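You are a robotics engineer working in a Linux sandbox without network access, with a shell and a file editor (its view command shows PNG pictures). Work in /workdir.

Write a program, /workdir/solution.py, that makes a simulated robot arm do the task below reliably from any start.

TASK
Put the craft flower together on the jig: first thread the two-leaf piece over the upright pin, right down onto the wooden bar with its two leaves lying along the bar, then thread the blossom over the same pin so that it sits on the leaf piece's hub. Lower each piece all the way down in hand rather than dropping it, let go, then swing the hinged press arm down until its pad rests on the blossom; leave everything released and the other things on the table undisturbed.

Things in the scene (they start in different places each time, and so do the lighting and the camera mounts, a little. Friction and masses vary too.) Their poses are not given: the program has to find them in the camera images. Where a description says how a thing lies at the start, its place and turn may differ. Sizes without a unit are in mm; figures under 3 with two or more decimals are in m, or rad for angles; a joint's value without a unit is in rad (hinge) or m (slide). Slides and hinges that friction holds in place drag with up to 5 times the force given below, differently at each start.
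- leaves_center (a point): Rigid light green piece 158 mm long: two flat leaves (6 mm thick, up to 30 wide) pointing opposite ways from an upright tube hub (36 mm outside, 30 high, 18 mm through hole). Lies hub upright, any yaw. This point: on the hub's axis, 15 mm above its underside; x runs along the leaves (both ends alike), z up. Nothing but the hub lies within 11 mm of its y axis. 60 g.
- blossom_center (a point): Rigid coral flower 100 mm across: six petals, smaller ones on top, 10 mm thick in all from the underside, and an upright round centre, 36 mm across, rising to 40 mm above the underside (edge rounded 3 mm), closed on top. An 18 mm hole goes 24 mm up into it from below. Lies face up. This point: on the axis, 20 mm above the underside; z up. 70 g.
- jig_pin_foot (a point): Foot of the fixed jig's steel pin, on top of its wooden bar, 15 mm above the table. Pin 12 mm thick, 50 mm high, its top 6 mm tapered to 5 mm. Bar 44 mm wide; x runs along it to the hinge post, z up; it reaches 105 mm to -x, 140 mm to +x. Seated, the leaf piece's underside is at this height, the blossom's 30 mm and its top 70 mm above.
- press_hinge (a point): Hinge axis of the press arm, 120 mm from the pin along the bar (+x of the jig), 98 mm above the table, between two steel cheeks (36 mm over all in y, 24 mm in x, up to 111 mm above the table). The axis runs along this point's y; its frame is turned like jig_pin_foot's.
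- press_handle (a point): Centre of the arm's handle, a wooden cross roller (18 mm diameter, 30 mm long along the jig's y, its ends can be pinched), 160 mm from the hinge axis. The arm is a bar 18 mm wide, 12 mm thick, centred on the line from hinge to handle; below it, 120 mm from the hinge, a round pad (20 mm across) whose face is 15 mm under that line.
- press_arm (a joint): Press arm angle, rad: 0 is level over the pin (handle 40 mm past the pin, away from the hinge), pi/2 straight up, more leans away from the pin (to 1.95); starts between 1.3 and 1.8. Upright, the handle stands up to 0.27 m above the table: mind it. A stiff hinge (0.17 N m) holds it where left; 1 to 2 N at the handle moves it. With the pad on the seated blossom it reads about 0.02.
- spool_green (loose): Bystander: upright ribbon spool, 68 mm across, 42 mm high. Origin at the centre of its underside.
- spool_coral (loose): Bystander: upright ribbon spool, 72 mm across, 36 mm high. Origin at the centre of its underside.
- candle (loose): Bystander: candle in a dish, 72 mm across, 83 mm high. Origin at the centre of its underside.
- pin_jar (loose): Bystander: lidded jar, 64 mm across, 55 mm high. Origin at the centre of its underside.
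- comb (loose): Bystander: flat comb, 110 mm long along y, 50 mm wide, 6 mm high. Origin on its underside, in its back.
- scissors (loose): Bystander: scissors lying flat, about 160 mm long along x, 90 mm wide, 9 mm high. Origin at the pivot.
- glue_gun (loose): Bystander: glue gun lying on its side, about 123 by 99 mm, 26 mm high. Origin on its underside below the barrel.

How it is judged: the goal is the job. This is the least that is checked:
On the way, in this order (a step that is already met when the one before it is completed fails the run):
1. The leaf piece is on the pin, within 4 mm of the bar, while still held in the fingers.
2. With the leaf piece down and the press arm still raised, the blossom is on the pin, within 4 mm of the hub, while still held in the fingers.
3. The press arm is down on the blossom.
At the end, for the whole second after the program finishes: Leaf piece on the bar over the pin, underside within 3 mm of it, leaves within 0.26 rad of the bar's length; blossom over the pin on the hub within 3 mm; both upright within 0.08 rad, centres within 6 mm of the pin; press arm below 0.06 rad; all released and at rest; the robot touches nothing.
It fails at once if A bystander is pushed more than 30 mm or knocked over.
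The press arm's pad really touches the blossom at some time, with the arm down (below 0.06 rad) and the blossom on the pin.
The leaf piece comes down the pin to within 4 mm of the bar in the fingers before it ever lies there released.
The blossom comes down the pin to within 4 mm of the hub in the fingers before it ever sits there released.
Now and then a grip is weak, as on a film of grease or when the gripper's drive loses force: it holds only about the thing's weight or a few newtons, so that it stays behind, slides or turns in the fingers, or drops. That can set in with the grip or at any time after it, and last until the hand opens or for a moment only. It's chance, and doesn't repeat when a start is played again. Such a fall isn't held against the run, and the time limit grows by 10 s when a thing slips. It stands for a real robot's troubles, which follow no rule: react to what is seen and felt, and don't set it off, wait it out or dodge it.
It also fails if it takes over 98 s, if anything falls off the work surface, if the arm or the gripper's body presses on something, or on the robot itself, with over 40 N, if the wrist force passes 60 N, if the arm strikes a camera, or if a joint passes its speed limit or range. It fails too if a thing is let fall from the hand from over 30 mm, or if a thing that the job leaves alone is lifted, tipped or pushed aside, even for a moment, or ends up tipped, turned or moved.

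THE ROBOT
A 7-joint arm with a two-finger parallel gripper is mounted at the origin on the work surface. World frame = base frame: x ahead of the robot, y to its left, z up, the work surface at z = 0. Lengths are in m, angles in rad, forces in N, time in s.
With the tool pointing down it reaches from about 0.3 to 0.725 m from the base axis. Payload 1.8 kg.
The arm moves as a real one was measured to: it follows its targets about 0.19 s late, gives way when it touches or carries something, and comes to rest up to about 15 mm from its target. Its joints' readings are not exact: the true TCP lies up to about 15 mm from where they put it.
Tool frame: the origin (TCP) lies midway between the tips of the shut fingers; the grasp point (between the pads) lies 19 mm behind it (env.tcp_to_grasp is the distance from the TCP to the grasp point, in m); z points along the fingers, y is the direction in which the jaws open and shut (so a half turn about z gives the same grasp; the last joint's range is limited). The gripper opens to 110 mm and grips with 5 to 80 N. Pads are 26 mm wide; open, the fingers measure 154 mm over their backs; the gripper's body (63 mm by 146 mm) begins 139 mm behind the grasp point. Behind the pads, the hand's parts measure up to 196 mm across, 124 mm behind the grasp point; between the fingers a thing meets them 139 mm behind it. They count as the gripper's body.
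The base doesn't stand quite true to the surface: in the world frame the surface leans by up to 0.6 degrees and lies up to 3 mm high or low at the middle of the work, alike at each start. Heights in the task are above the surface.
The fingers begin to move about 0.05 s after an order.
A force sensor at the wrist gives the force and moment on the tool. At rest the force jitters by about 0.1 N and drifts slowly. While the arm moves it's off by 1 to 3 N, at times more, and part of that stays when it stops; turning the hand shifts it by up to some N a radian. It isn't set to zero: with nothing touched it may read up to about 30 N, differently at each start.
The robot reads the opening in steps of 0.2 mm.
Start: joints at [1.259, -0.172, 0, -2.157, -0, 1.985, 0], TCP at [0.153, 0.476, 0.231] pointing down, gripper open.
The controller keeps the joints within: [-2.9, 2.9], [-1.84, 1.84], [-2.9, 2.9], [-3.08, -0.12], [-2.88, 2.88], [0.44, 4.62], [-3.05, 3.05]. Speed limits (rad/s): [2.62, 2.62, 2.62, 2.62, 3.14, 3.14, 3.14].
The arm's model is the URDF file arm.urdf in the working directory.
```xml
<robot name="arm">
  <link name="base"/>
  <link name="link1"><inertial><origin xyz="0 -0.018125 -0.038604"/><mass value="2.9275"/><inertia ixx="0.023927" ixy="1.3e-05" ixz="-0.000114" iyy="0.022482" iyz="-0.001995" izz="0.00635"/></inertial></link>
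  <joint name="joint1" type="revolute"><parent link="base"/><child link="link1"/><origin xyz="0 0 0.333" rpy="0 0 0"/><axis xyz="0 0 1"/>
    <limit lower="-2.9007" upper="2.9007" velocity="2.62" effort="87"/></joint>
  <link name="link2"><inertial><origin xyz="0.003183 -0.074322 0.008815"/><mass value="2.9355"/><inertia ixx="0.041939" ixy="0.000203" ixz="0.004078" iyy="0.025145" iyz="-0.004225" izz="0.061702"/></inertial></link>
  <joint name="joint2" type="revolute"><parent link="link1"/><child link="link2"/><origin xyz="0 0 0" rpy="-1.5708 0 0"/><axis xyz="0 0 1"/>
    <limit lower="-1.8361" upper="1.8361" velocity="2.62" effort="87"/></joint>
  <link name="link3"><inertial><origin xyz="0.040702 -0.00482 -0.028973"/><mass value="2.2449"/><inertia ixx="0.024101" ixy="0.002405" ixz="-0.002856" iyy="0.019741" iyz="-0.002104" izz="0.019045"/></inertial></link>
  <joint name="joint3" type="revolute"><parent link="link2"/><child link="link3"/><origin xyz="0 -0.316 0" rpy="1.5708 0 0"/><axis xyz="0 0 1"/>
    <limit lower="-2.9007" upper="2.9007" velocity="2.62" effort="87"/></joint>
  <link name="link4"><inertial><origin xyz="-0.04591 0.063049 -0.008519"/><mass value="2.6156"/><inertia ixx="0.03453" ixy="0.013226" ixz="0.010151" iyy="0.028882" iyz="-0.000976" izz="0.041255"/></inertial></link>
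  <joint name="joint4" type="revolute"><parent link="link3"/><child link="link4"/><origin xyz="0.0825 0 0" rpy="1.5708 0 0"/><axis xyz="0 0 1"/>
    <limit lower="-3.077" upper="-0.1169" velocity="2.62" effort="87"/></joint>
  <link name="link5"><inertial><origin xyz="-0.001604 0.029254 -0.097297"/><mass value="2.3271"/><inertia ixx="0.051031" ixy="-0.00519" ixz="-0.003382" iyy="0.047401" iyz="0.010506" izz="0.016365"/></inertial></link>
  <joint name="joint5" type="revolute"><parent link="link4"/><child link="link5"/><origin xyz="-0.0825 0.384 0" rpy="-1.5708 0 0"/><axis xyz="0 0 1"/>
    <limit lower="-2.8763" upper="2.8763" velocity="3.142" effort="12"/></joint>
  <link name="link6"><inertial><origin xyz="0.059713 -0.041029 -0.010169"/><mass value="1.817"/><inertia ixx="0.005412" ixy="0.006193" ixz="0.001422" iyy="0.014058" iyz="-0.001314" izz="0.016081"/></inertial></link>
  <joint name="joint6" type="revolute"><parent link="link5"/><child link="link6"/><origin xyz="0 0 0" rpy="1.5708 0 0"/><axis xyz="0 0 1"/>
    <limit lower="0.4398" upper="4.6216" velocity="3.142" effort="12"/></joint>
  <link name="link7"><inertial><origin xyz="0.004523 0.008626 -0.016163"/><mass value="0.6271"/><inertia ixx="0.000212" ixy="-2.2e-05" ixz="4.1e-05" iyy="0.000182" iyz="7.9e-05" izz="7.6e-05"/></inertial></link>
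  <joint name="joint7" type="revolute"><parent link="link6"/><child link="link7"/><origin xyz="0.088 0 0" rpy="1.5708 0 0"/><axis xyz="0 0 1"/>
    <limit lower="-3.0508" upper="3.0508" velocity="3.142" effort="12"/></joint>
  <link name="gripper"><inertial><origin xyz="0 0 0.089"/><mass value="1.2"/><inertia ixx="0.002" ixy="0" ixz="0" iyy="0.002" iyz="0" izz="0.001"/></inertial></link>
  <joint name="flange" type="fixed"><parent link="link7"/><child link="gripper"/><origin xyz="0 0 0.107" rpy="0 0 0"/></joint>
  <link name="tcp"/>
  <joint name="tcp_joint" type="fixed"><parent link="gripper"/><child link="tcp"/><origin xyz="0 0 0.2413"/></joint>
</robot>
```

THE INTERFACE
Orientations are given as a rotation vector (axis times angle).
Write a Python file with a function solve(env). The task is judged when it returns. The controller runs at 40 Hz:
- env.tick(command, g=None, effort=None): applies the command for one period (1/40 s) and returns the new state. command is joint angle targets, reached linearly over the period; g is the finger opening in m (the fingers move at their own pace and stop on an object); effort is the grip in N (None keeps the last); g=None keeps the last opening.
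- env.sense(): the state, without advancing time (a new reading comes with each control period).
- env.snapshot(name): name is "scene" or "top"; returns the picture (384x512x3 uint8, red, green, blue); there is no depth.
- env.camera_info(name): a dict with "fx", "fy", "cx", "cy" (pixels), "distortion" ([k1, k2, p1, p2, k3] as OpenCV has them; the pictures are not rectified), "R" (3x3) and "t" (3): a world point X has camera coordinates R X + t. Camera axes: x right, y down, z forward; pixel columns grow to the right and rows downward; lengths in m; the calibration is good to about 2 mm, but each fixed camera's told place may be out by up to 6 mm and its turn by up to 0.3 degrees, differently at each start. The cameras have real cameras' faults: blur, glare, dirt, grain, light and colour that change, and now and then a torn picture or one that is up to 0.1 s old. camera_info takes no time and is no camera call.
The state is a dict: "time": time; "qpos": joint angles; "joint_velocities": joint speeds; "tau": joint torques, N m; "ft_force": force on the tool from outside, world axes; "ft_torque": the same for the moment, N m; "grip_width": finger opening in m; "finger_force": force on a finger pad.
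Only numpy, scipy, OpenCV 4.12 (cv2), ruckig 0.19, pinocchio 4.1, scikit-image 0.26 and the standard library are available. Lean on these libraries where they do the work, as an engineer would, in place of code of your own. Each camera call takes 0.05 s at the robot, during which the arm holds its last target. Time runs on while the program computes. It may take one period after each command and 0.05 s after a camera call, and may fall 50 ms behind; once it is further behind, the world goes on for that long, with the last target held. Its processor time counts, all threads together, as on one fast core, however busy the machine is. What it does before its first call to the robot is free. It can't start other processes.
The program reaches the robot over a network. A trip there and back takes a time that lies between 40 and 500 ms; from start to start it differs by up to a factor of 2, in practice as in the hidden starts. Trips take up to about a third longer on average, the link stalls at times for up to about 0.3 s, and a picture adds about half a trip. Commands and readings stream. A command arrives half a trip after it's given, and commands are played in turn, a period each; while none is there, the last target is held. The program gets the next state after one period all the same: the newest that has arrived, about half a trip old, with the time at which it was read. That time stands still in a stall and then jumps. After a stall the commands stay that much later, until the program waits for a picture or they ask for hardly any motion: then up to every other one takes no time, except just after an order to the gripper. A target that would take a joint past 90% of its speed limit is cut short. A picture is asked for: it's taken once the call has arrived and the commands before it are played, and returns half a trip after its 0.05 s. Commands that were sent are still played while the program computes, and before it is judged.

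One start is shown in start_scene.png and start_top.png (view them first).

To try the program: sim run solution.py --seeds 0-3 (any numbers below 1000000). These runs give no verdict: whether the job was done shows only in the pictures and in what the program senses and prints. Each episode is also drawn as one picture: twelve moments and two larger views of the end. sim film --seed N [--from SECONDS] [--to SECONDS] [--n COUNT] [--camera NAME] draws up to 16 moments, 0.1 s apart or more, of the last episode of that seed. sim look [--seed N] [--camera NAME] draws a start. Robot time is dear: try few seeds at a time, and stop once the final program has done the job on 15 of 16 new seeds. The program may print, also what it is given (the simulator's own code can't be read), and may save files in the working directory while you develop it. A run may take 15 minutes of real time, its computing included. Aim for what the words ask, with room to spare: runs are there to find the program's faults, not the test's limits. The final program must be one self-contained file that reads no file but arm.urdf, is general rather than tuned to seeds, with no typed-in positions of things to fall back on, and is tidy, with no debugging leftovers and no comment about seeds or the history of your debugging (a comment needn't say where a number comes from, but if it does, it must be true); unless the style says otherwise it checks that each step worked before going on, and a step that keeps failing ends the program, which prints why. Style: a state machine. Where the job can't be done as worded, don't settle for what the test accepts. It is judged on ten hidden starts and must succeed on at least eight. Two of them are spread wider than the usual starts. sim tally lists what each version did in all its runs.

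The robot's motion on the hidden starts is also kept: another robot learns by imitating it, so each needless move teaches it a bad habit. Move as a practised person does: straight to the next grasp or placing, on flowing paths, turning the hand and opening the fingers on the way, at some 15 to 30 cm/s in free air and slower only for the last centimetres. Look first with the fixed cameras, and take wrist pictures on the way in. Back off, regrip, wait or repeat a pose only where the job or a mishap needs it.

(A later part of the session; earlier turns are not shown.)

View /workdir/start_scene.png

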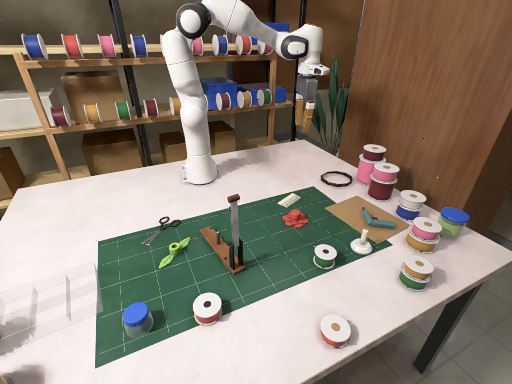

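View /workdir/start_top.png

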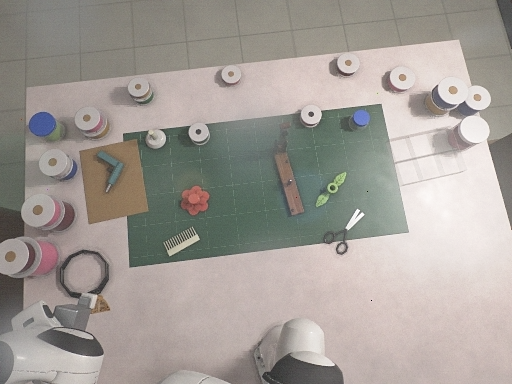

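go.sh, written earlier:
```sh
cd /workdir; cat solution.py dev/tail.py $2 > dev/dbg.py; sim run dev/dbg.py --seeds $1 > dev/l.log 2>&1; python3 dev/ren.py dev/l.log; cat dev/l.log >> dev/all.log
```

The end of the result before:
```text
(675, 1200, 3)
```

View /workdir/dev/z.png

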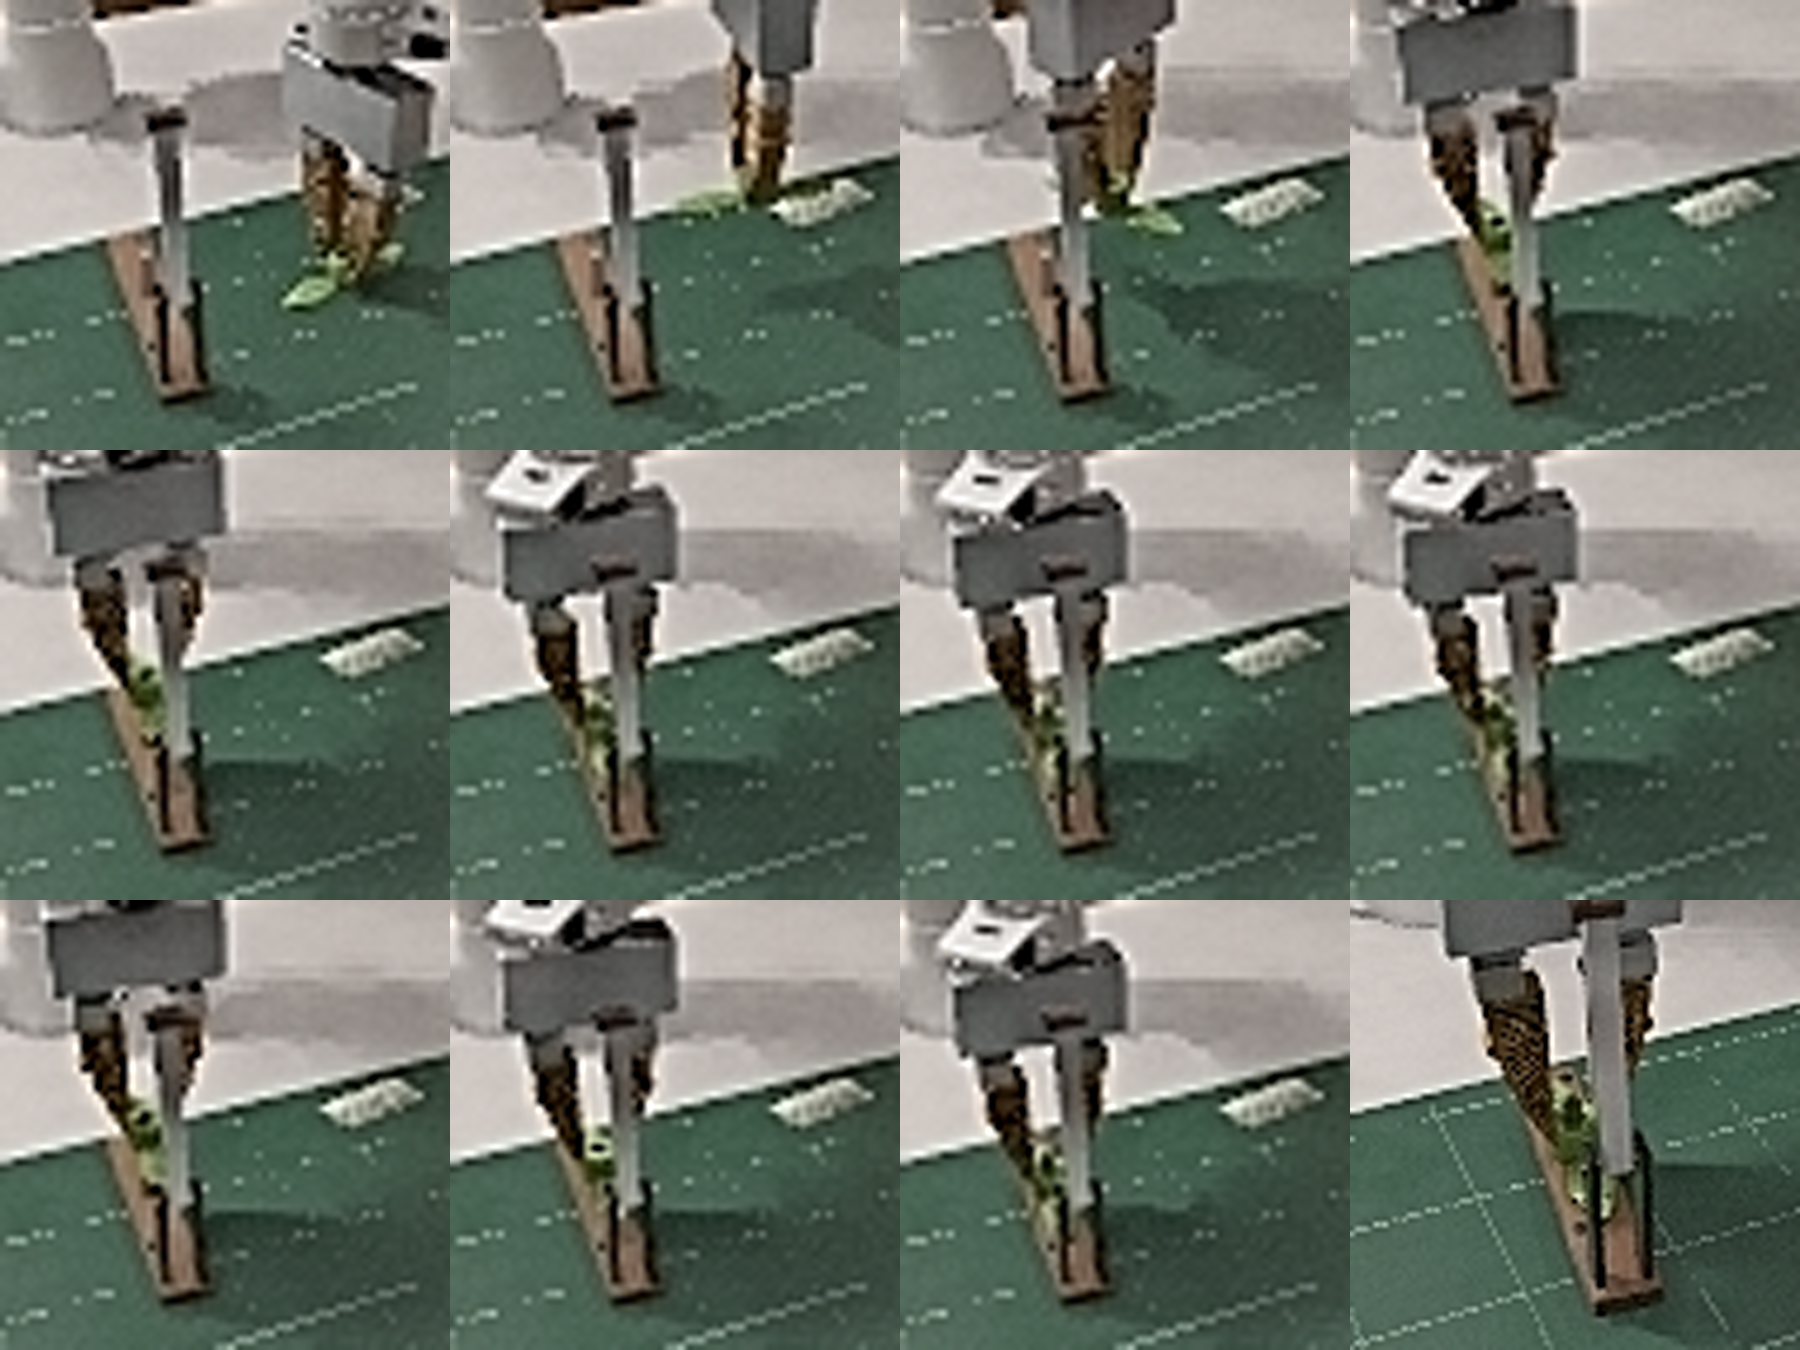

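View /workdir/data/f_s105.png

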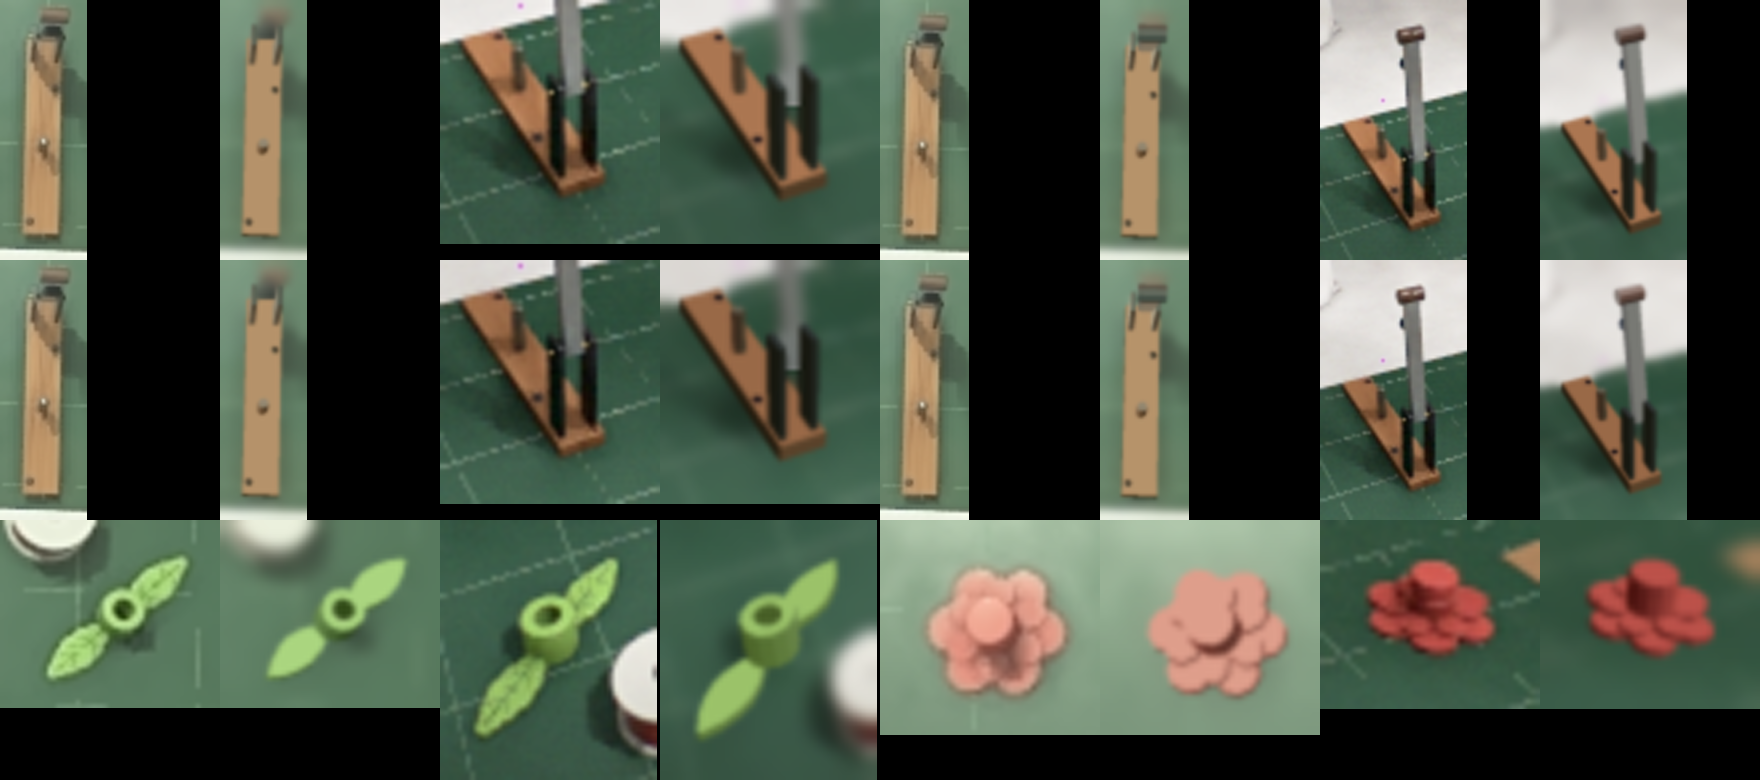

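```bash
cd /workdir; PYTHONPATH=dev python3 - <<'E'
from ed import *
between('    def thread(','    def release(','''    def thread(self):
        """Lower the piece over the pin until it is felt to sit."""
        arm, belief, seat = self.arm, self.belief, self.SEAT[self.piece]
        heights = [PIN_TOP + 9 * MM, PIN_TOP, seat - 14 * MM]
        if self.on_pin(arm.aim() * belief.in_hand()):
            heights = heights[-1:]
        resting = self.lower([pose(self.probe()) * self.over_pin(height) for height in heights], seat)
        if not self.holding():
            return self.recover
        if resting and abs(self.carried_height() - seat) < 2.5 * MM:
            belief.loosen("jig", self.probe())
            belief.update(lambda x: belief.jig(x).actInv(belief.carried(arm.q, x).translation),
                          seat * UP, np.diag([2.5 * MM, 2.5 * MM, 0.5 * MM]) ** 2)
            return self.release
        arm.unload()
        return self.push_home if self.carried_height() < PIN_TOP - 4 * MM else self.lift_off

    def push_home(self):
        """The piece has slid or tipped in the fingers: press it flat in a light grip and see if it is down."""
        arm, belief, seat = self.arm, self.belief, self.SEAT[self.piece]
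        trouble = f"the {self.piece} stopped at an unexpected height"
        self.setback(trouble)
        arm.effort = self.LIGHT_GRIP
        self.lower([raised(arm.aim(), seat - 14 * MM - self.carried_height())], seat)
        arm.effort = self.FIRM_GRIP
        arm.unload()
        if not self.holding():
            return self.recover
        belief.loosen("held", [0, 0, 20 * MM, 0, 0, 0])
        belief.update(lambda x: belief.jig(x).actInv(belief.carried(arm.q, x).translation)[2], seat, MM ** 2)
        if self.see_carried():
            down = self.carried_height() < seat + 10 * MM
        else:
            # The press arm can hide the piece; then the same outcome twice has to do.
            down = self.setbacks[trouble] > 1
        return self.release if down else self.lift_off

    def lift_off(self):
        """The piece has caught on the pin's top. The second time and later, try beside the last aim."""
        self.setback(f"the {self.piece} caught on the pin", allowed=8)
        self.misses += 1
        self.arm.move([raised(self.arm.hand(), PIN_TOP + 10 * MM - self.carried_height())], speed=0.12, free=False)
        return self.line_up

''')
rep('        if not self.misses:\n','        if self.misses < 2:\n','(self.misses - 1) % 6','(self.misses - 2) % 6',
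'beside the pin after a miss: on a ring, first along the scene camera\'s line of sight','beside the pin after two misses: on a ring, first along the scene camera\'s line of sight',
"The piece has caught on the pin's top. The second time and later, try beside the last aim.","The piece has caught on the pin's top: lift it for another look and another try.",
'self.close(HUB_WIDTH, 40)','self.close(HUB_WIDTH, self.FIRM_GRIP)','    HINGE_DRAG = 3.0\n','    HINGE_DRAG = 3.0\n    FIRM_GRIP, LIGHT_GRIP = 40.0, 6.0\n',
'(found[:, 1].any() if self.setbacks else found[0, 1])','found[:, 1].any()','[3 * MM] * 3 + [0.003] * 3','[3.5 * MM] * 3 + [0.003] * 3')
E
awk 'length>120' solution.py
cat > dev/fE.py <<'E'
_op=Job.over_pin
def op(self,h):
    f=_op(self,h)
    return f*frame_from([0,0,0,0,-.1,0]) if self.piece=='leaves' else f
Job.over_pin=op
_lu=Job.line_up
def line_up(self):
    if self.piece=='blossom' and not self.misses: self.belief.x[-4]+=.009; print('INJECT slid')
    return self.thread
Job.line_up=line_up
E
bash dev/go.sh 109 dev/fE.py; tail -n +16 dev/l.log;head -2 dev/l.log; python3 dev/seat.py 109 8.4 11 4
cat > dev/off4.py <<'E'
import sys,pickle,glob; sys.path[:0]=['.','dev']
from solution import *
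R={}
for f in sorted(glob.glob('data/[rg]_s*.pkl')):
    d=pickle.load(open(f,'rb')); im=[np.float32(i[1]) for i in d['im'] if i[0]=='top'][0]; c=Camera('top',d['top'])
    for n,m,t in (('wood',BAR,np.arange(-1.5,1.5,.08)),('leaves',PIECES['leaves'],np.arange(0,3.14,.15)),('blossom',PIECES['blossom'],np.arange(0,1.05,.15))):
        v,s=search_table(c,im,n,m,t); i2=im.copy(); sc=[(m,pose([v[0],v[1],0],v[2]))]; P=Patch(c,i2,sc,12); k=cv2.dilate(np.uint8(P.cover(sc)>0),np.ones((7,7))); P.picture[k>0]=np.median(P.picture[k==0],0)
        R.setdefault(n,[]).append((round(search_table(c,i2,n,m,t)[1]/s,2),round(s,2),f[5:-4]))
for n in R: print(n,sorted(R[n])[-5:])
E
python3 dev/off4.py
```

```text
    0.4 reach w=110.5 ff=0
        see scene finger [-0.5  -0.29] sd [0.21 0.4 ] c=0.24 m=0.7
        see scene leaves [ 0.33  0.06 -0.  ] sd [0.23 0.22 0.02] c=0.23 m=1.1
    3.8 grip w=63.9 ff=0
    4.4 carry w=32.1 ff=40 held [ 0.92 -0.    5.43 -0.   -0.   -0.  ] frompin [ 17.18 193.32  -0.06]
    6.7 line_up w=30.6 ff=40 held [ 0.92 -0.    5.43 -0.   -0.   -0.  ] frompin [ 0.24  4.11 84.52]
    6.7 thread w=30.6 ff=40 held [ 0.92 -0.    5.43 -0.   -0.   -0.  ] frompin [ 0.24  4.11 84.52]
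    9.1 push_home w=30.6 ff=40
    9.1 s: the leaves stopped at an unexpected height; trying again
        see scene finger [-0.31  0.27] sd [0.22 0.48] c=0.17 m=0.9
        see scene leaves [ 0.29  0.5   0.02 -0.04] sd [0.46 0.47 0.05 0.04] c=0.29 m=1.1
    10.6 release w=30.8 ff=40 held [ 2.    0.08  2.95 -0.    0.   -0.03] frompin [ 5.83  0.41 15.83]
    10.6 s: leaves seated in hand, 16 mm above the table
    11.3 reach w=46.1 ff=0
    13.4 grip w=63.9 ff=0
    14.1 carry w=31.3 ff=40 held [-1.49 -0.   -2.48  0.    0.    0.26] frompin [  75.69 -237.19    0.06]
    15.9 line_up w=31.3 ff=40 held [-1.49 -0.   -2.48  0.    0.    0.26] frompin [ -0.32 -11.58  88.48]
    INJECT slid
    15.9 thread w=31.3 ff=40 held [-1.49 -0.    6.52  0.    0.    0.26] frompin [ -0.32 -11.59  97.48]
    18.1 push_home w=31.3 ff=40
    18.1 s: the blossom stopped at an unexpected height; trying again
        see scene finger [ 0.08 -0.27] sd [0.21 0.41] c=0.16 m=0.7
        see scene blossom [ 0.19 -0.23  0.02 -0.01] sd [0.27 0.24 0.03 0.03] c=0.46 m=0.9
    20.0 release w=31.5 ff=40 held [-1.39  0.08 -0.52  0.    0.    0.25] frompin [ 0.88  1.38 46.19]
    20.0 s: blossom seated in hand, 46 mm above the table
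    20.6 take_handle w=44.0 ff=0
    22.8 swing w=26.7 ff=25
        felt 1.436 [1.43]
    25.4 s: the pad rests on the blossom, the press arm at -0.00 rad
    25.4 withdraw w=26.7 ff=25
        felt -0.004 [1.43]
    end 26.8 joints [ 4.99 -2.07  3.11 -5.78  9.95  0.31  0.76] table [ 1.27 -6.92 -2.71] jig [ 0.44 -0.03 -0.11] [1.43]
    TAG 1799220160460929451
    The flower is assembled and the press arm is down.
seed 109 drawn, picture: /workdir/pics/film_81_109.png
1 run
seed 109: ran (28.37 s, 0.77 s of it while the program computed)
  peaks (forces smoothed over 0.04 s; joint_speed as a share of its limit): {'wrist_N': 19.21, 'joint_speed': 0.36}
8.42 [ 1.6  1.1 19.4] [0. 0. 0.] 30.6 40.0
8.52 [ 2.   1.1 17.9] [0.2 0.3 1.1] 30.6 40.0
8.62 [ 2.8  1.1 17.6] [-1.2 -0.1  3.8] 30.6 40.1
8.72 [ 3.5  1.1 17.5] [-1.9 -0.   6.3] 30.6 40.1
8.81 [ 4.1  1.1 17.4] [-3.6  0.6  9.6] 30.6 40.1
8.92 [ 4.1  1.1 17.4] [-4.8  0.8 12.5] 30.6 40.1
9.02 [ 4.2  1.1 17.6] [-1.6  0.7  4.4] 30.6 40.1
9.12 [ 4.1  1.1 17.9] [-0.2 -0.2  0.7] 30.6 40.1
9.22 [ 3.7  1.  19.4] [-0.4 -0.4  0.6] 30.6 40.0
9.32 [ 3.2  1.  20.7] [-0.4 -0.2  0.2] 30.6 40.0
9.43 [ 3.2  1.  20.7] [-0.  -0.2 -1.3] 33.7 6.0
9.53 [ 3.1  0.9 20.6] [ 0.3 -0.1 -0.8] 33.7 6.0
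9.62 [ 3.2  1.  18.9] [-0.2 -0.3 -0.9] 33.7 6.0
9.72 [ 3.9  1.2 16.8] [-3.   0.5  9.2] 33.7 6.0
9.82 [ 4.3  1.2 16.9] [-4.   0.2  8. ] 33.7 6.0
9.91 [ 4.3  1.2 16.9] [-4.   0.1  8.3] 33.7 6.0
10.02 [ 4.4  1.2 16.7] [-5.5 -0.5 12.3] 31.1 40.7
10.12 [ 4.5  1.2 16.9] [-4.3 -0.7  6.6] 30.8 40.0
10.22 [ 4.4  1.2 17. ] [-1.9 -0.6  1.9] 30.8 40.0
10.31 [ 4.3  1.2 17.2] [-0.  -0.  -1.8] 30.8 40.0
10.79 [ 3.7  1.1 18. ] [-0.  -0.1 -1.8] 30.8 40.0
10.79 [ 3.7  1.1 18. ] [-0.  -0.1 -1.8] 30.8 40.0
wood [(0.6, 0.26, 'r_s902'), (0.6, 0.28, 'g_s8'), (0.66, 0.2, 'g_s11'), (0.68, 0.28, 'r_s109'), (0.77, 0.22, 'g_s0')]
leaves [(0.39, 0.2, 'r_s16'), (0.4, 0.17, 'r_s903'), (0.4, 0.19, 'r_s105'), (0.45, 0.2, 'g_s4'), (0.55, 0.12, 'g_s9')]
blossom [(0.12, 0.43, 'g_s16'), (0.12, 0.43, 'g_s6'), (0.13, 0.39, 'g_s7'), (0.14, 0.35, 'g_s15'), (0.14, 0.35, 'r_s15')]
```

```bash
cd /workdir; PYTHONPATH=dev python3 - <<'E'
from ed import *
rep('''    key = colour_key(plan, name)
''','''    key = colour_key(plan, name)
    if name == "wood":
        # Leave out brown areas that are much wider than the bar.
        key = cv2.morphologyEx(cv2.blur(key, (3, 3)), cv2.MORPH_TOPHAT, np.ones((19, 19)))
''')
E
python3 dev/off4.py; python3 dev/off.py | cut -c1-80; md5sum solution.py; sim run solution.py --seeds 200-207 | sed 's/(forces.*limit)//' | grep -v printed | tee dev/final1.log
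```

```text
wood [(0.36, 0.23, 'g_s5'), (0.38, 0.25, 'g_s1'), (0.4, 0.24, 'r_s902'), (0.41, 0.27, 'g_s12'), (0.5, 0.26, 'r_s109')]
leaves [(0.39, 0.2, 'r_s16'), (0.4, 0.17, 'r_s903'), (0.4, 0.19, 'r_s105'), (0.45, 0.2, 'g_s4'), (0.55, 0.12, 'g_s9')]
blossom [(0.12, 0.43, 'g_s16'), (0.12, 0.43, 'g_s6'), (0.13, 0.39, 'g_s7'), (0.14, 0.35, 'g_s15'), (0.14, 0.35, 'r_s15')]
0 reach ........ 0.47 0.47 [ 0.45   0.063 -0.335] [1.364] 0.004
1 reach ........ 0.58 0.58 [0.583 0.06  0.315] [1.656] -0.010
2 reach ........ 0.42 0.42 [ 0.563 -0.024 -0.286] [1.617] -0.004
3 reach ........ 0.41 0.41 [ 0.462 -0.118  0.06 ] [1.598] -0.007
4 reach ........ 0.41 0.41 [ 0.454 -0.066 -0.289] [1.659] 0.004
5 reach ........ 0.39 0.39 [ 0.46  -0.08  -0.148] [1.738] -0.003
6 reach ........ 0.42 0.42 [ 0.441  0.045 -0.08 ] [1.736] 0.002
7 reach ........ 0.44 0.44 [ 0.51   0.131 -0.184] [1.539] 0.012
8 reach ........ 0.47 0.47 [0.49  0.115 0.202] [1.432] 0.002
9 reach ........ 0.47 0.47 [0.431 0.08  0.188] [1.674] -0.009
10 reach ........ 0.41 0.41 [ 0.556 -0.064 -0.252] [1.65] 0.002
11 reach ........ 0.44 0.44 [ 0.457  0.094 -0.322] [1.462] -0.004
12 reach ........ 0.42 0.42 [ 0.44  -0.023 -0.23 ] [1.457] 0.009
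13 reach ........ 0.46 0.46 [ 0.59   0.101 -0.165] [1.517] -0.003
14 reach ........ 0.50 0.50 [ 0.446 -0.092  0.253] [1.656] -0.016
15 reach ........ 0.42 0.42 [ 0.53  -0.    -0.319] [1.731] 0.006
16 reach ........ 0.49 0.49 [ 0.536  0.027 -0.102] [1.625] 0.003
17 reach ........ 0.41 0.41 [ 0.537 -0.129 -0.089] [1.743] -0.006
18 reach ........ 0.45 0.45 [ 0.542  0.076 -0.298] [1.709] 0.005
19 reach ........ 0.42 0.42 [ 0.497 -0.056 -0.306] [1.594] 0.009
20 reach ........ 0.42 0.42 [ 0.529 -0.106  0.017] [1.375] -0.015
21 reach ........ 0.40 0.40 [ 0.544 -0.009 -0.294] [1.445] 0.014
22 reach ........ 0.42 0.42 [0.538 0.018 0.1  ] [1.497] 0.006
23 reach ........ 0.43 0.43 [ 0.57   0.082 -0.274] [1.542] 0.018
65382ed82aaa56c8b94aefe92c3925b1  solution.py
seed 200: ran (25.18 s, 0.79 s of it while the program computed)
  peaks : {'wrist_N': 21.05, 'joint_speed': 0.41}
    8.6 s: leaves seated in hand, 15 mm above the table
    16.4 s: blossom seated in hand, 45 mm above the table
    22.0 s: the pad rests on the blossom, the press arm at 0.00 rad
    The flower is assembled and the press arm is down.
seed 201: ran (24.19 s, 0.78 s of it while the program computed)
  peaks : {'wrist_N': 15.19, 'joint_speed': 0.33}
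    9.7 s: the leaves stopped at an unexpected height; trying again
    10.2 s: leaves seated in hand, 14 mm above the table
    16.0 s: blossom seated in hand, 45 mm above the table
    21.1 s: the pad rests on the blossom, the press arm at -0.00 rad
    The flower is assembled and the press arm is down.
seed 202: ran (25.17 s, 0.85 s of it while the program computed)
  peaks : {'wrist_N': 14.57, 'joint_speed': 0.4}
    10.5 s: leaves seated in hand, 15 mm above the table
    17.2 s: blossom seated in hand, 45 mm above the table
    22.2 s: the pad rests on the blossom, the press arm at -0.01 rad
    The flower is assembled and the press arm is down.
seed 203: ran (24.02 s, 0.97 s of it while the program computed)
  peaks : {'wrist_N': 14.39, 'joint_speed': 0.32}
    9.4 s: leaves seated in hand, 15 mm above the table
    15.5 s: blossom seated in hand, 45 mm above the table
    21.0 s: the pad rests on the blossom, the press arm at 0.00 rad
    The flower is assembled and the press arm is down.
seed 204: ran (25.16 s, 0.83 s of it while the program computed)
  peaks : {'wrist_N': 16.55, 'joint_speed': 0.32}
    8.6 s: leaves seated in hand, 15 mm above the table
    16.7 s: blossom seated in hand, 45 mm above the table
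    22.0 s: the pad rests on the blossom, the press arm at 0.00 rad
    The flower is assembled and the press arm is down.
seed 205: ran (24.66 s, 0.72 s of it while the program computed)
  peaks : {'wrist_N': 13.9, 'joint_speed': 0.35}
    9.3 s: leaves seated in hand, 15 mm above the table
    16.1 s: blossom seated in hand, 44 mm above the table
    21.6 s: the pad rests on the blossom, the press arm at 0.00 rad
    The flower is assembled and the press arm is down.
seed 206: ran (24.64 s, 0.59 s of it while the program computed)
  peaks : {'wrist_N': 12.53, 'joint_speed': 0.35}
    10.5 s: leaves seated in hand, 15 mm above the table
    17.1 s: blossom seated in hand, 45 mm above the table
    21.8 s: the pad rests on the blossom, the press arm at -0.01 rad
    The flower is assembled and the press arm is down.
seed 207: ran (24.42 s, 0.74 s of it while the program computed)
  peaks : {'wrist_N': 11.9, 'joint_speed': 0.44}
    10.4 s: leaves seated in hand, 15 mm above the table
    16.7 s: blossom seated in hand, 45 mm above the table
    21.6 s: the pad rests on the blossom, the press arm at 0.00 rad
    The flower is assembled and the press arm is down.
seed 200 drawn, picture: /workdir/pics/film_89_200.png
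seed 201 drawn, picture: /workdir/pics/film_89_201.png
seed 202 drawn, picture: /workdir/pics/film_89_202.png
seed 203 drawn, picture: /workdir/pics/film_89_203.png
seed 204 drawn, picture: /workdir/pics/film_89_204.png
seed 205 drawn, picture: /workdir/pics/film_89_205.png
seed 206 drawn, picture: /workdir/pics/film_89_206.png
seed 207 drawn, picture: /workdir/pics/film_89_207.png
8 run
```

```bash
cd /workdir; sim run solution.py --seeds 208-215 | sed 's/(forces.*limit)//' | grep -v "printed\|drawn" | tee dev/final2.log; python3 -c "
import cv2,numpy as np,glob
o=[];p=[]
for s in range(200,216):
    a=cv2.imread(glob.glob(f'pics/film_*_{s}.png')[0]); t=cv2.resize(a[865:1020,790:1000],(460,340),interpolation=cv2.INTER_CUBIC); cv2.putText(t,str(s),(5,25),0,.8,(0,0,255),2); o.append(t)
    d=cv2.absdiff(a[:225,:300],a[450:675,900:]); p.append(cv2.resize(cv2.addWeighted(d,3,a[:225,:300],.25,0),(460,345)))
for f,o in (('z',o),('z2',p)): cv2.imwrite(f'dev/{f}.png',np.vstack([np.hstack(o[i:i+4]) for i in range(0,16,4)]))"
```

View /workdir/dev/z.png

View /workdir/dev/z2.png

```text
seed 208: ran (26.01 s, 0.76 s of it while the program computed)
  peaks : {'wrist_N': 14.36, 'joint_speed': 0.33}
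    9.9 s: leaves seated in hand, 15 mm above the table
    18.1 s: blossom seated in hand, 45 mm above the table
    23.1 s: the pad rests on the blossom, the press arm at -0.00 rad
    The flower is assembled and the press arm is down.
seed 209: ran (28.36 s, 0.92 s of it while the program computed)
  peaks : {'wrist_N': 12.24, 'joint_speed': 0.37}
    10.7 s: leaves seated in hand, 15 mm above the table
    18.8 s: the blossom stopped at an unexpected height; trying again
    20.4 s: blossom seated in hand, 46 mm above the table
    25.5 s: the pad rests on the blossom, the press arm at -0.00 rad
    The flower is assembled and the press arm is down.
seed 210: ran (27.22 s, 0.72 s of it while the program computed)
  peaks : {'wrist_N': 19.97, 'joint_speed': 0.4}
    10.3 s: leaves seated in hand, 15 mm above the table
    18.3 s: blossom seated in hand, 45 mm above the table
    24.1 s: the pad rests on the blossom, the press arm at -0.00 rad
    The flower is assembled and the press arm is down.
seed 211: ran (25.17 s, 0.57 s of it while the program computed)
  peaks : {'wrist_N': 11.94, 'joint_speed': 0.37}
    9.4 s: leaves seated in hand, 15 mm above the table
    17.4 s: blossom seated in hand, 45 mm above the table
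    22.3 s: the pad rests on the blossom, the press arm at 0.00 rad
    The flower is assembled and the press arm is down.
seed 212: ran (26.16 s, 0.57 s of it while the program computed)
  peaks : {'wrist_N': 16.98, 'joint_speed': 0.38}
    10.1 s: leaves seated in hand, 15 mm above the table
    18.0 s: blossom seated in hand, 45 mm above the table
    23.2 s: the pad rests on the blossom, the press arm at -0.00 rad
    The flower is assembled and the press arm is down.
seed 213: ran (24.33 s, 0.66 s of it while the program computed)
  peaks : {'wrist_N': 11.75, 'joint_speed': 0.42}
    9.1 s: leaves seated in hand, 15 mm above the table
    16.5 s: blossom seated in hand, 45 mm above the table
    21.5 s: the pad rests on the blossom, the press arm at 0.00 rad
    The flower is assembled and the press arm is down.
seed 214: ran (25.09 s, 0.62 s of it while the program computed)
  peaks : {'wrist_N': 14.9, 'joint_speed': 0.39}
    9.7 s: leaves seated in hand, 15 mm above the table
    17.1 s: blossom seated in hand, 45 mm above the table
    22.2 s: the pad rests on the blossom, the press arm at 0.01 rad
    The flower is assembled and the press arm is down.
seed 215: ran (23.96 s, 0.73 s of it while the program computed)
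  peaks : {'wrist_N': 12.51, 'joint_speed': 0.5}
    9.3 s: leaves seated in hand, 15 mm above the table
    16.2 s: blossom seated in hand, 45 mm above the table
    21.1 s: the pad rests on the blossom, the press arm at 0.01 rad
    The flower is assembled and the press arm is down.
8 run
```

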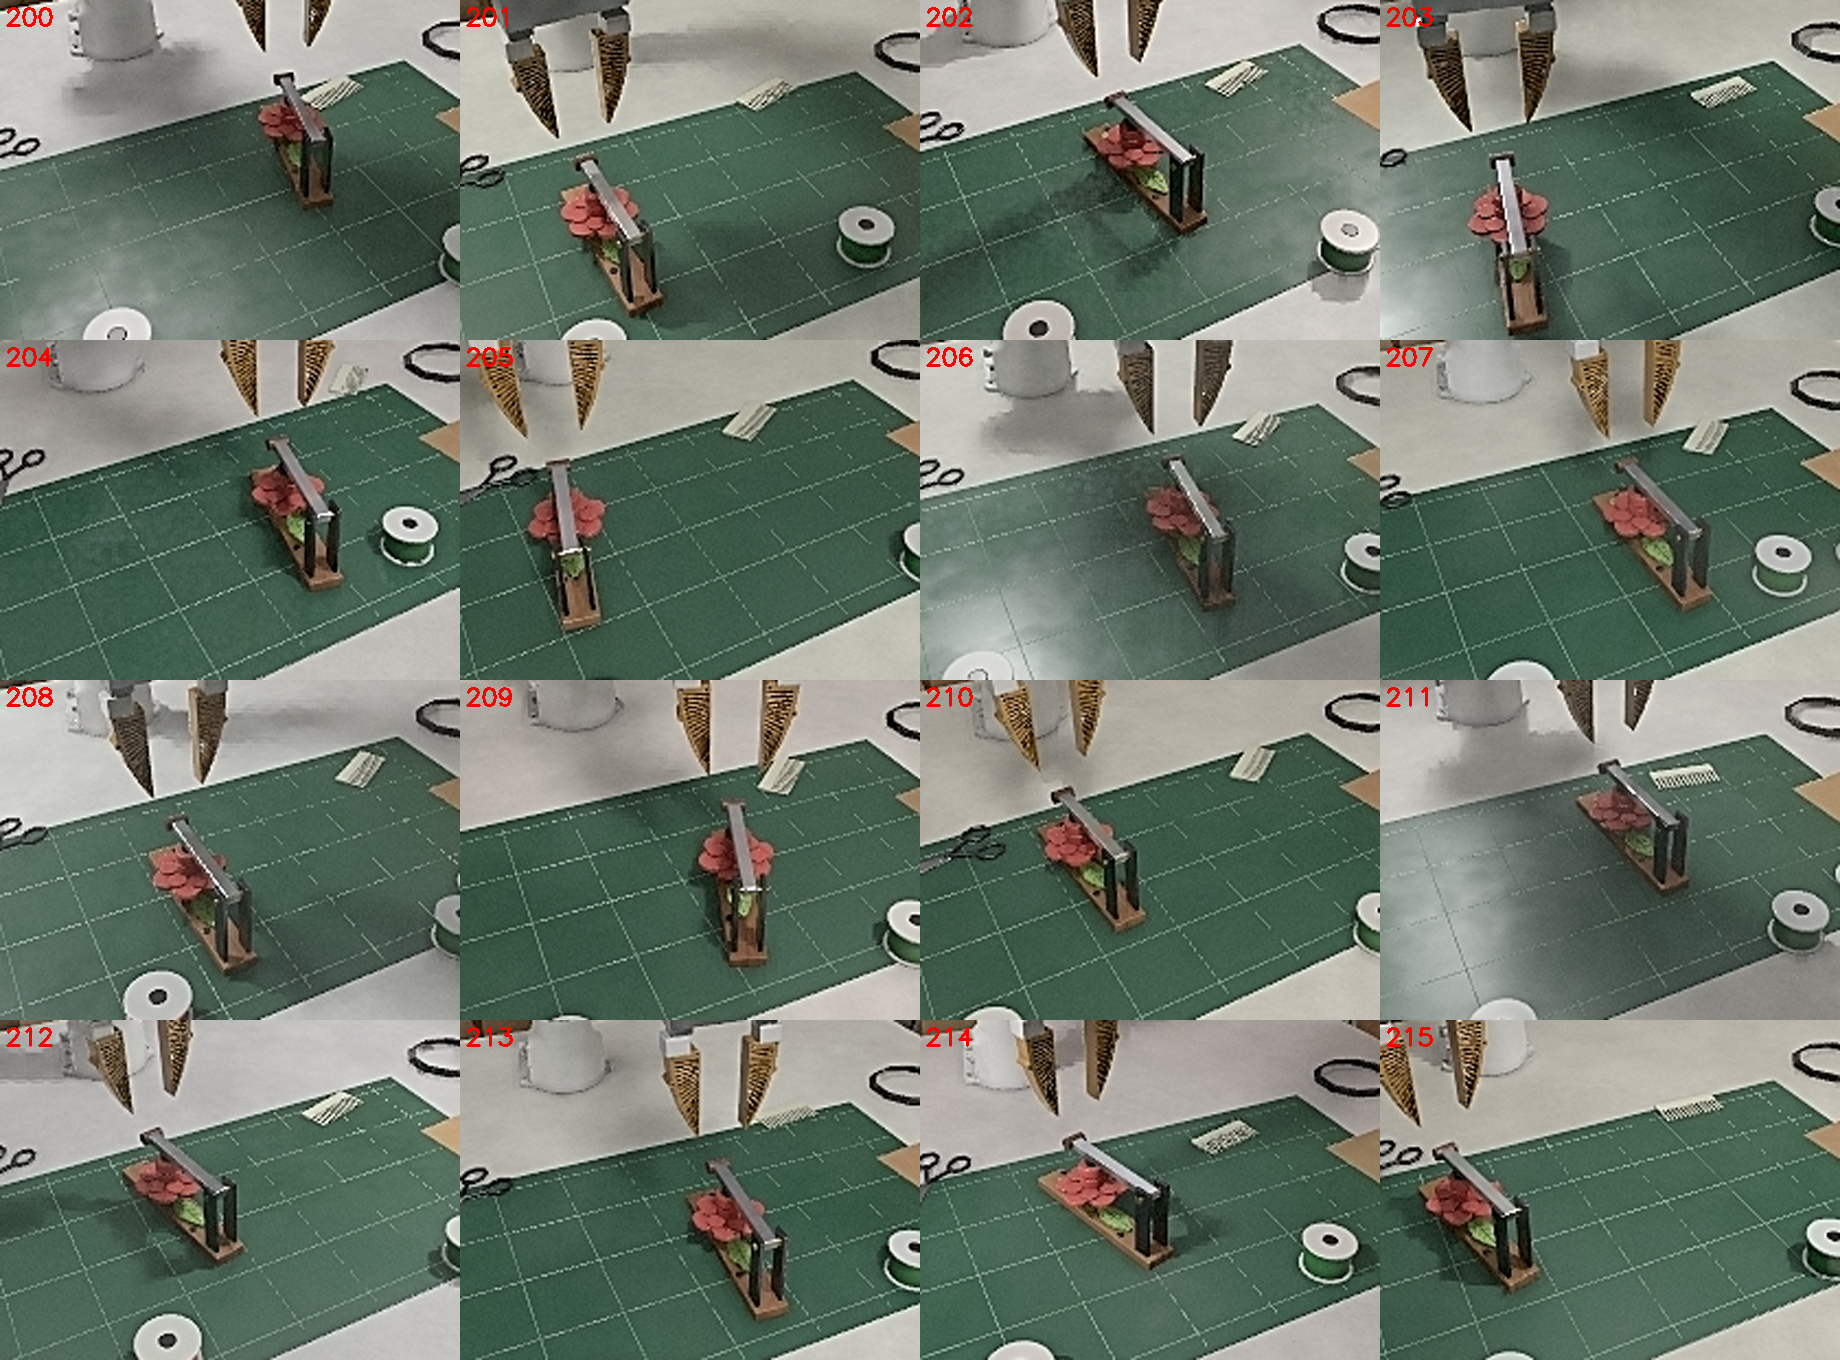

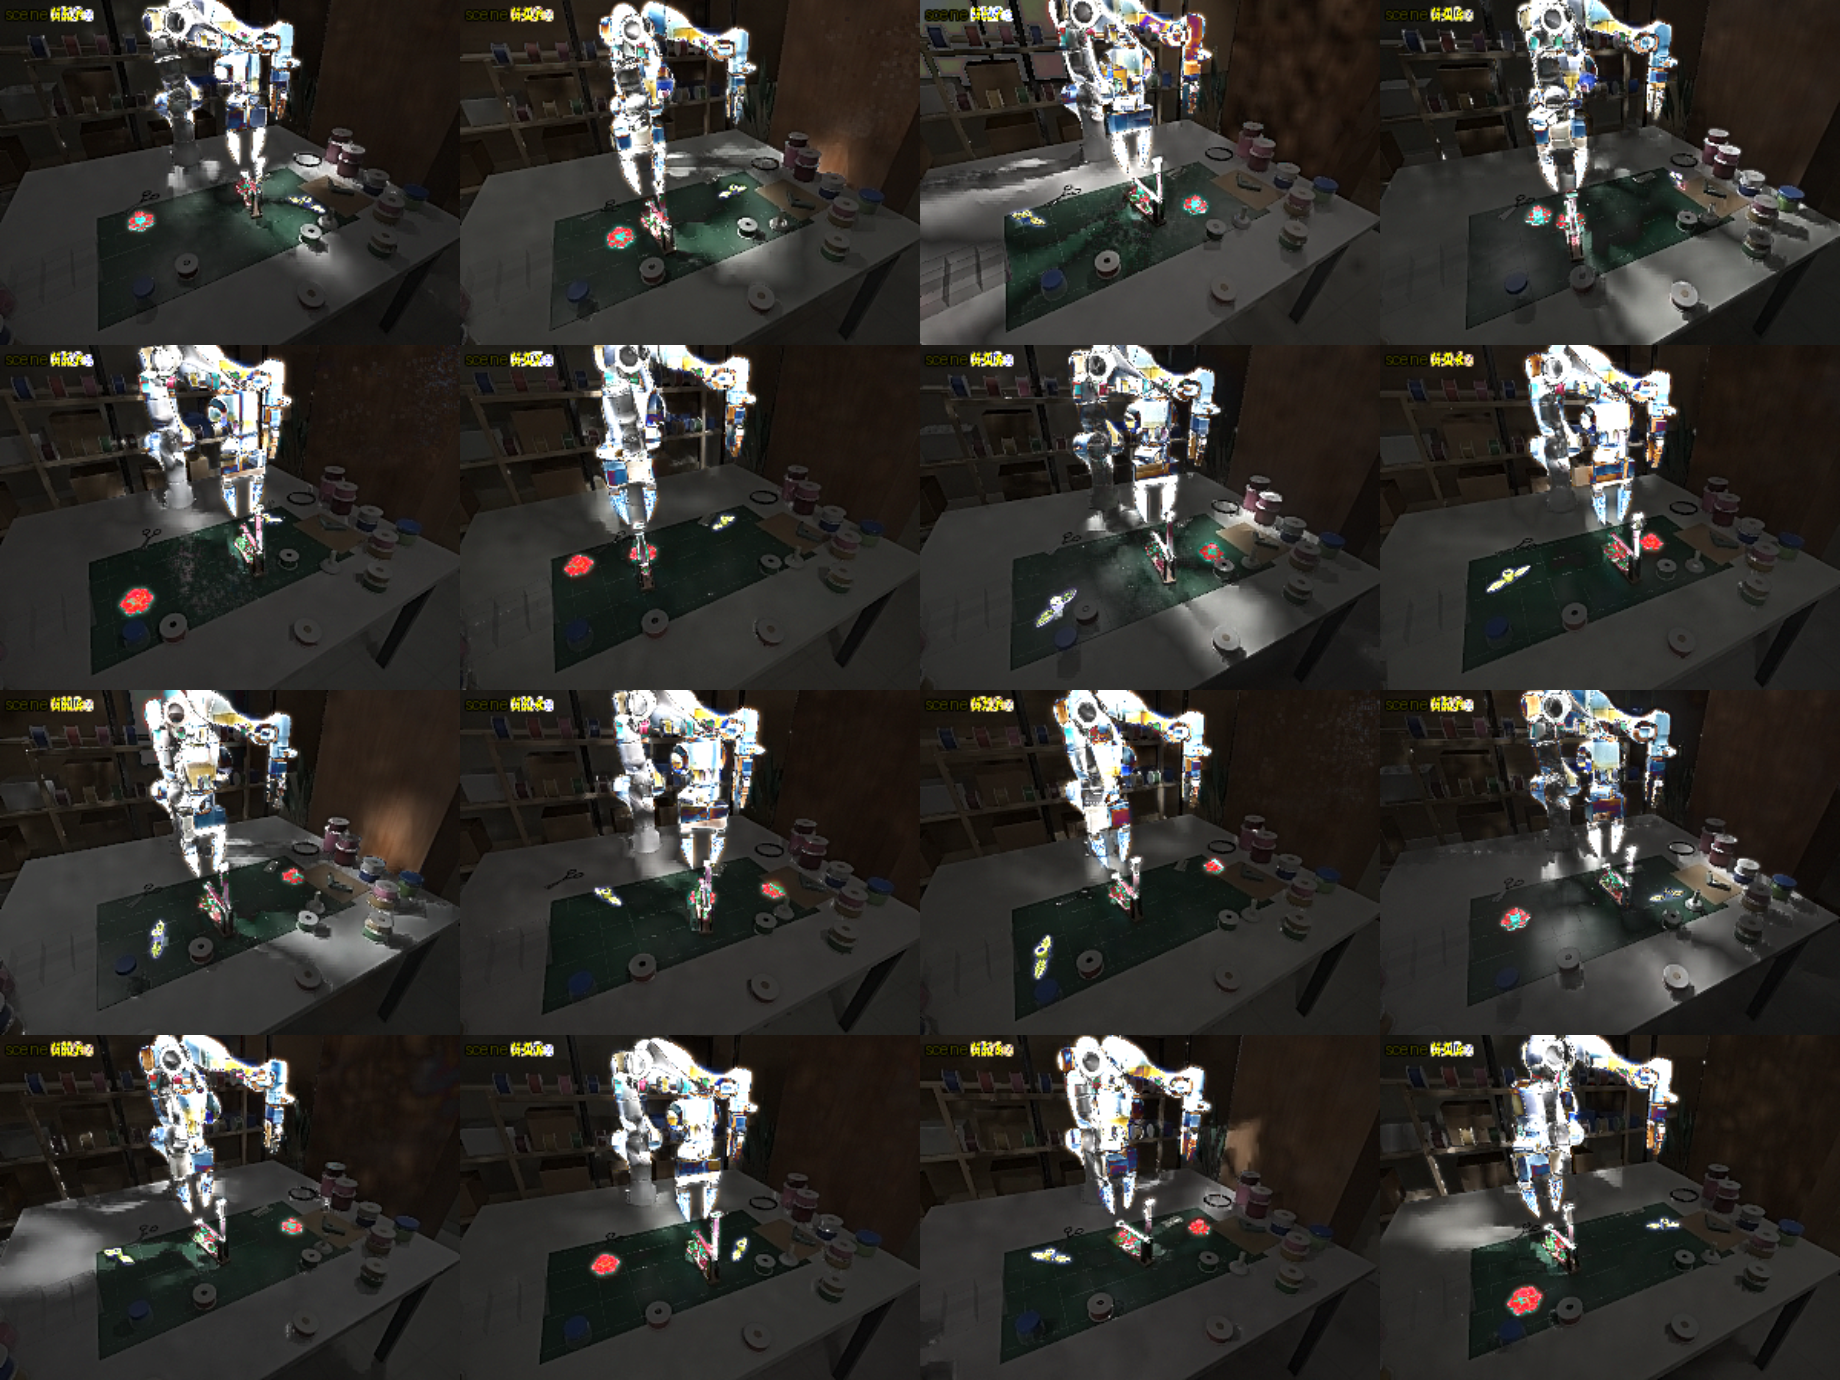

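```bash
cd /workdir; md5sum solution.py; grep -n -i "seed\|debug\|pickle\|open(" solution.py; sim tally | tail -8
```

```text
65382ed82aaa56c8b94aefe92c3925b1  solution.py
version 14, dev/dbg.py: 3 runs, on seeds 904-906; peak wrist force 67 N, highest fall 56 mm, largest shift of a thing to be left alone 0 mm
version 15, dev/dbg.py: 1 runs, on seeds 900; peak wrist force 15 N, highest fall 0 mm, largest shift of a thing to be left alone 0 mm
version 16, dev/dbg.py: 3 runs, on seeds 904-906; peak wrist force 18 N, highest fall 18 mm, largest shift of a thing to be left alone 0 mm
version 17, solution.py: 10 runs, on seeds 100-109; peak wrist force 19 N, highest fall 0 mm, largest shift of a thing to be left alone 0 mm
version 18, dev/dbg2.py: 1 runs, on seeds 105; peak wrist force 0 N, highest fall 0 mm, largest shift of a thing to be left alone 0 mm
version 19, dev/dbg.py: 1 runs, on seeds 109; peak wrist force 19 N, highest fall 0 mm, largest shift of a thing to be left alone 0 mm
version 20, dev/dbg.py: 1 runs, on seeds 109; peak wrist force 19 N, highest fall 0 mm, largest shift of a thing to be left alone 0 mm
version 21, solution.py as it stands: 16 runs, on seeds 200-215; peak wrist force 21 N, highest fall 0 mm, largest shift of a thing to be left alone 0 mm
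```

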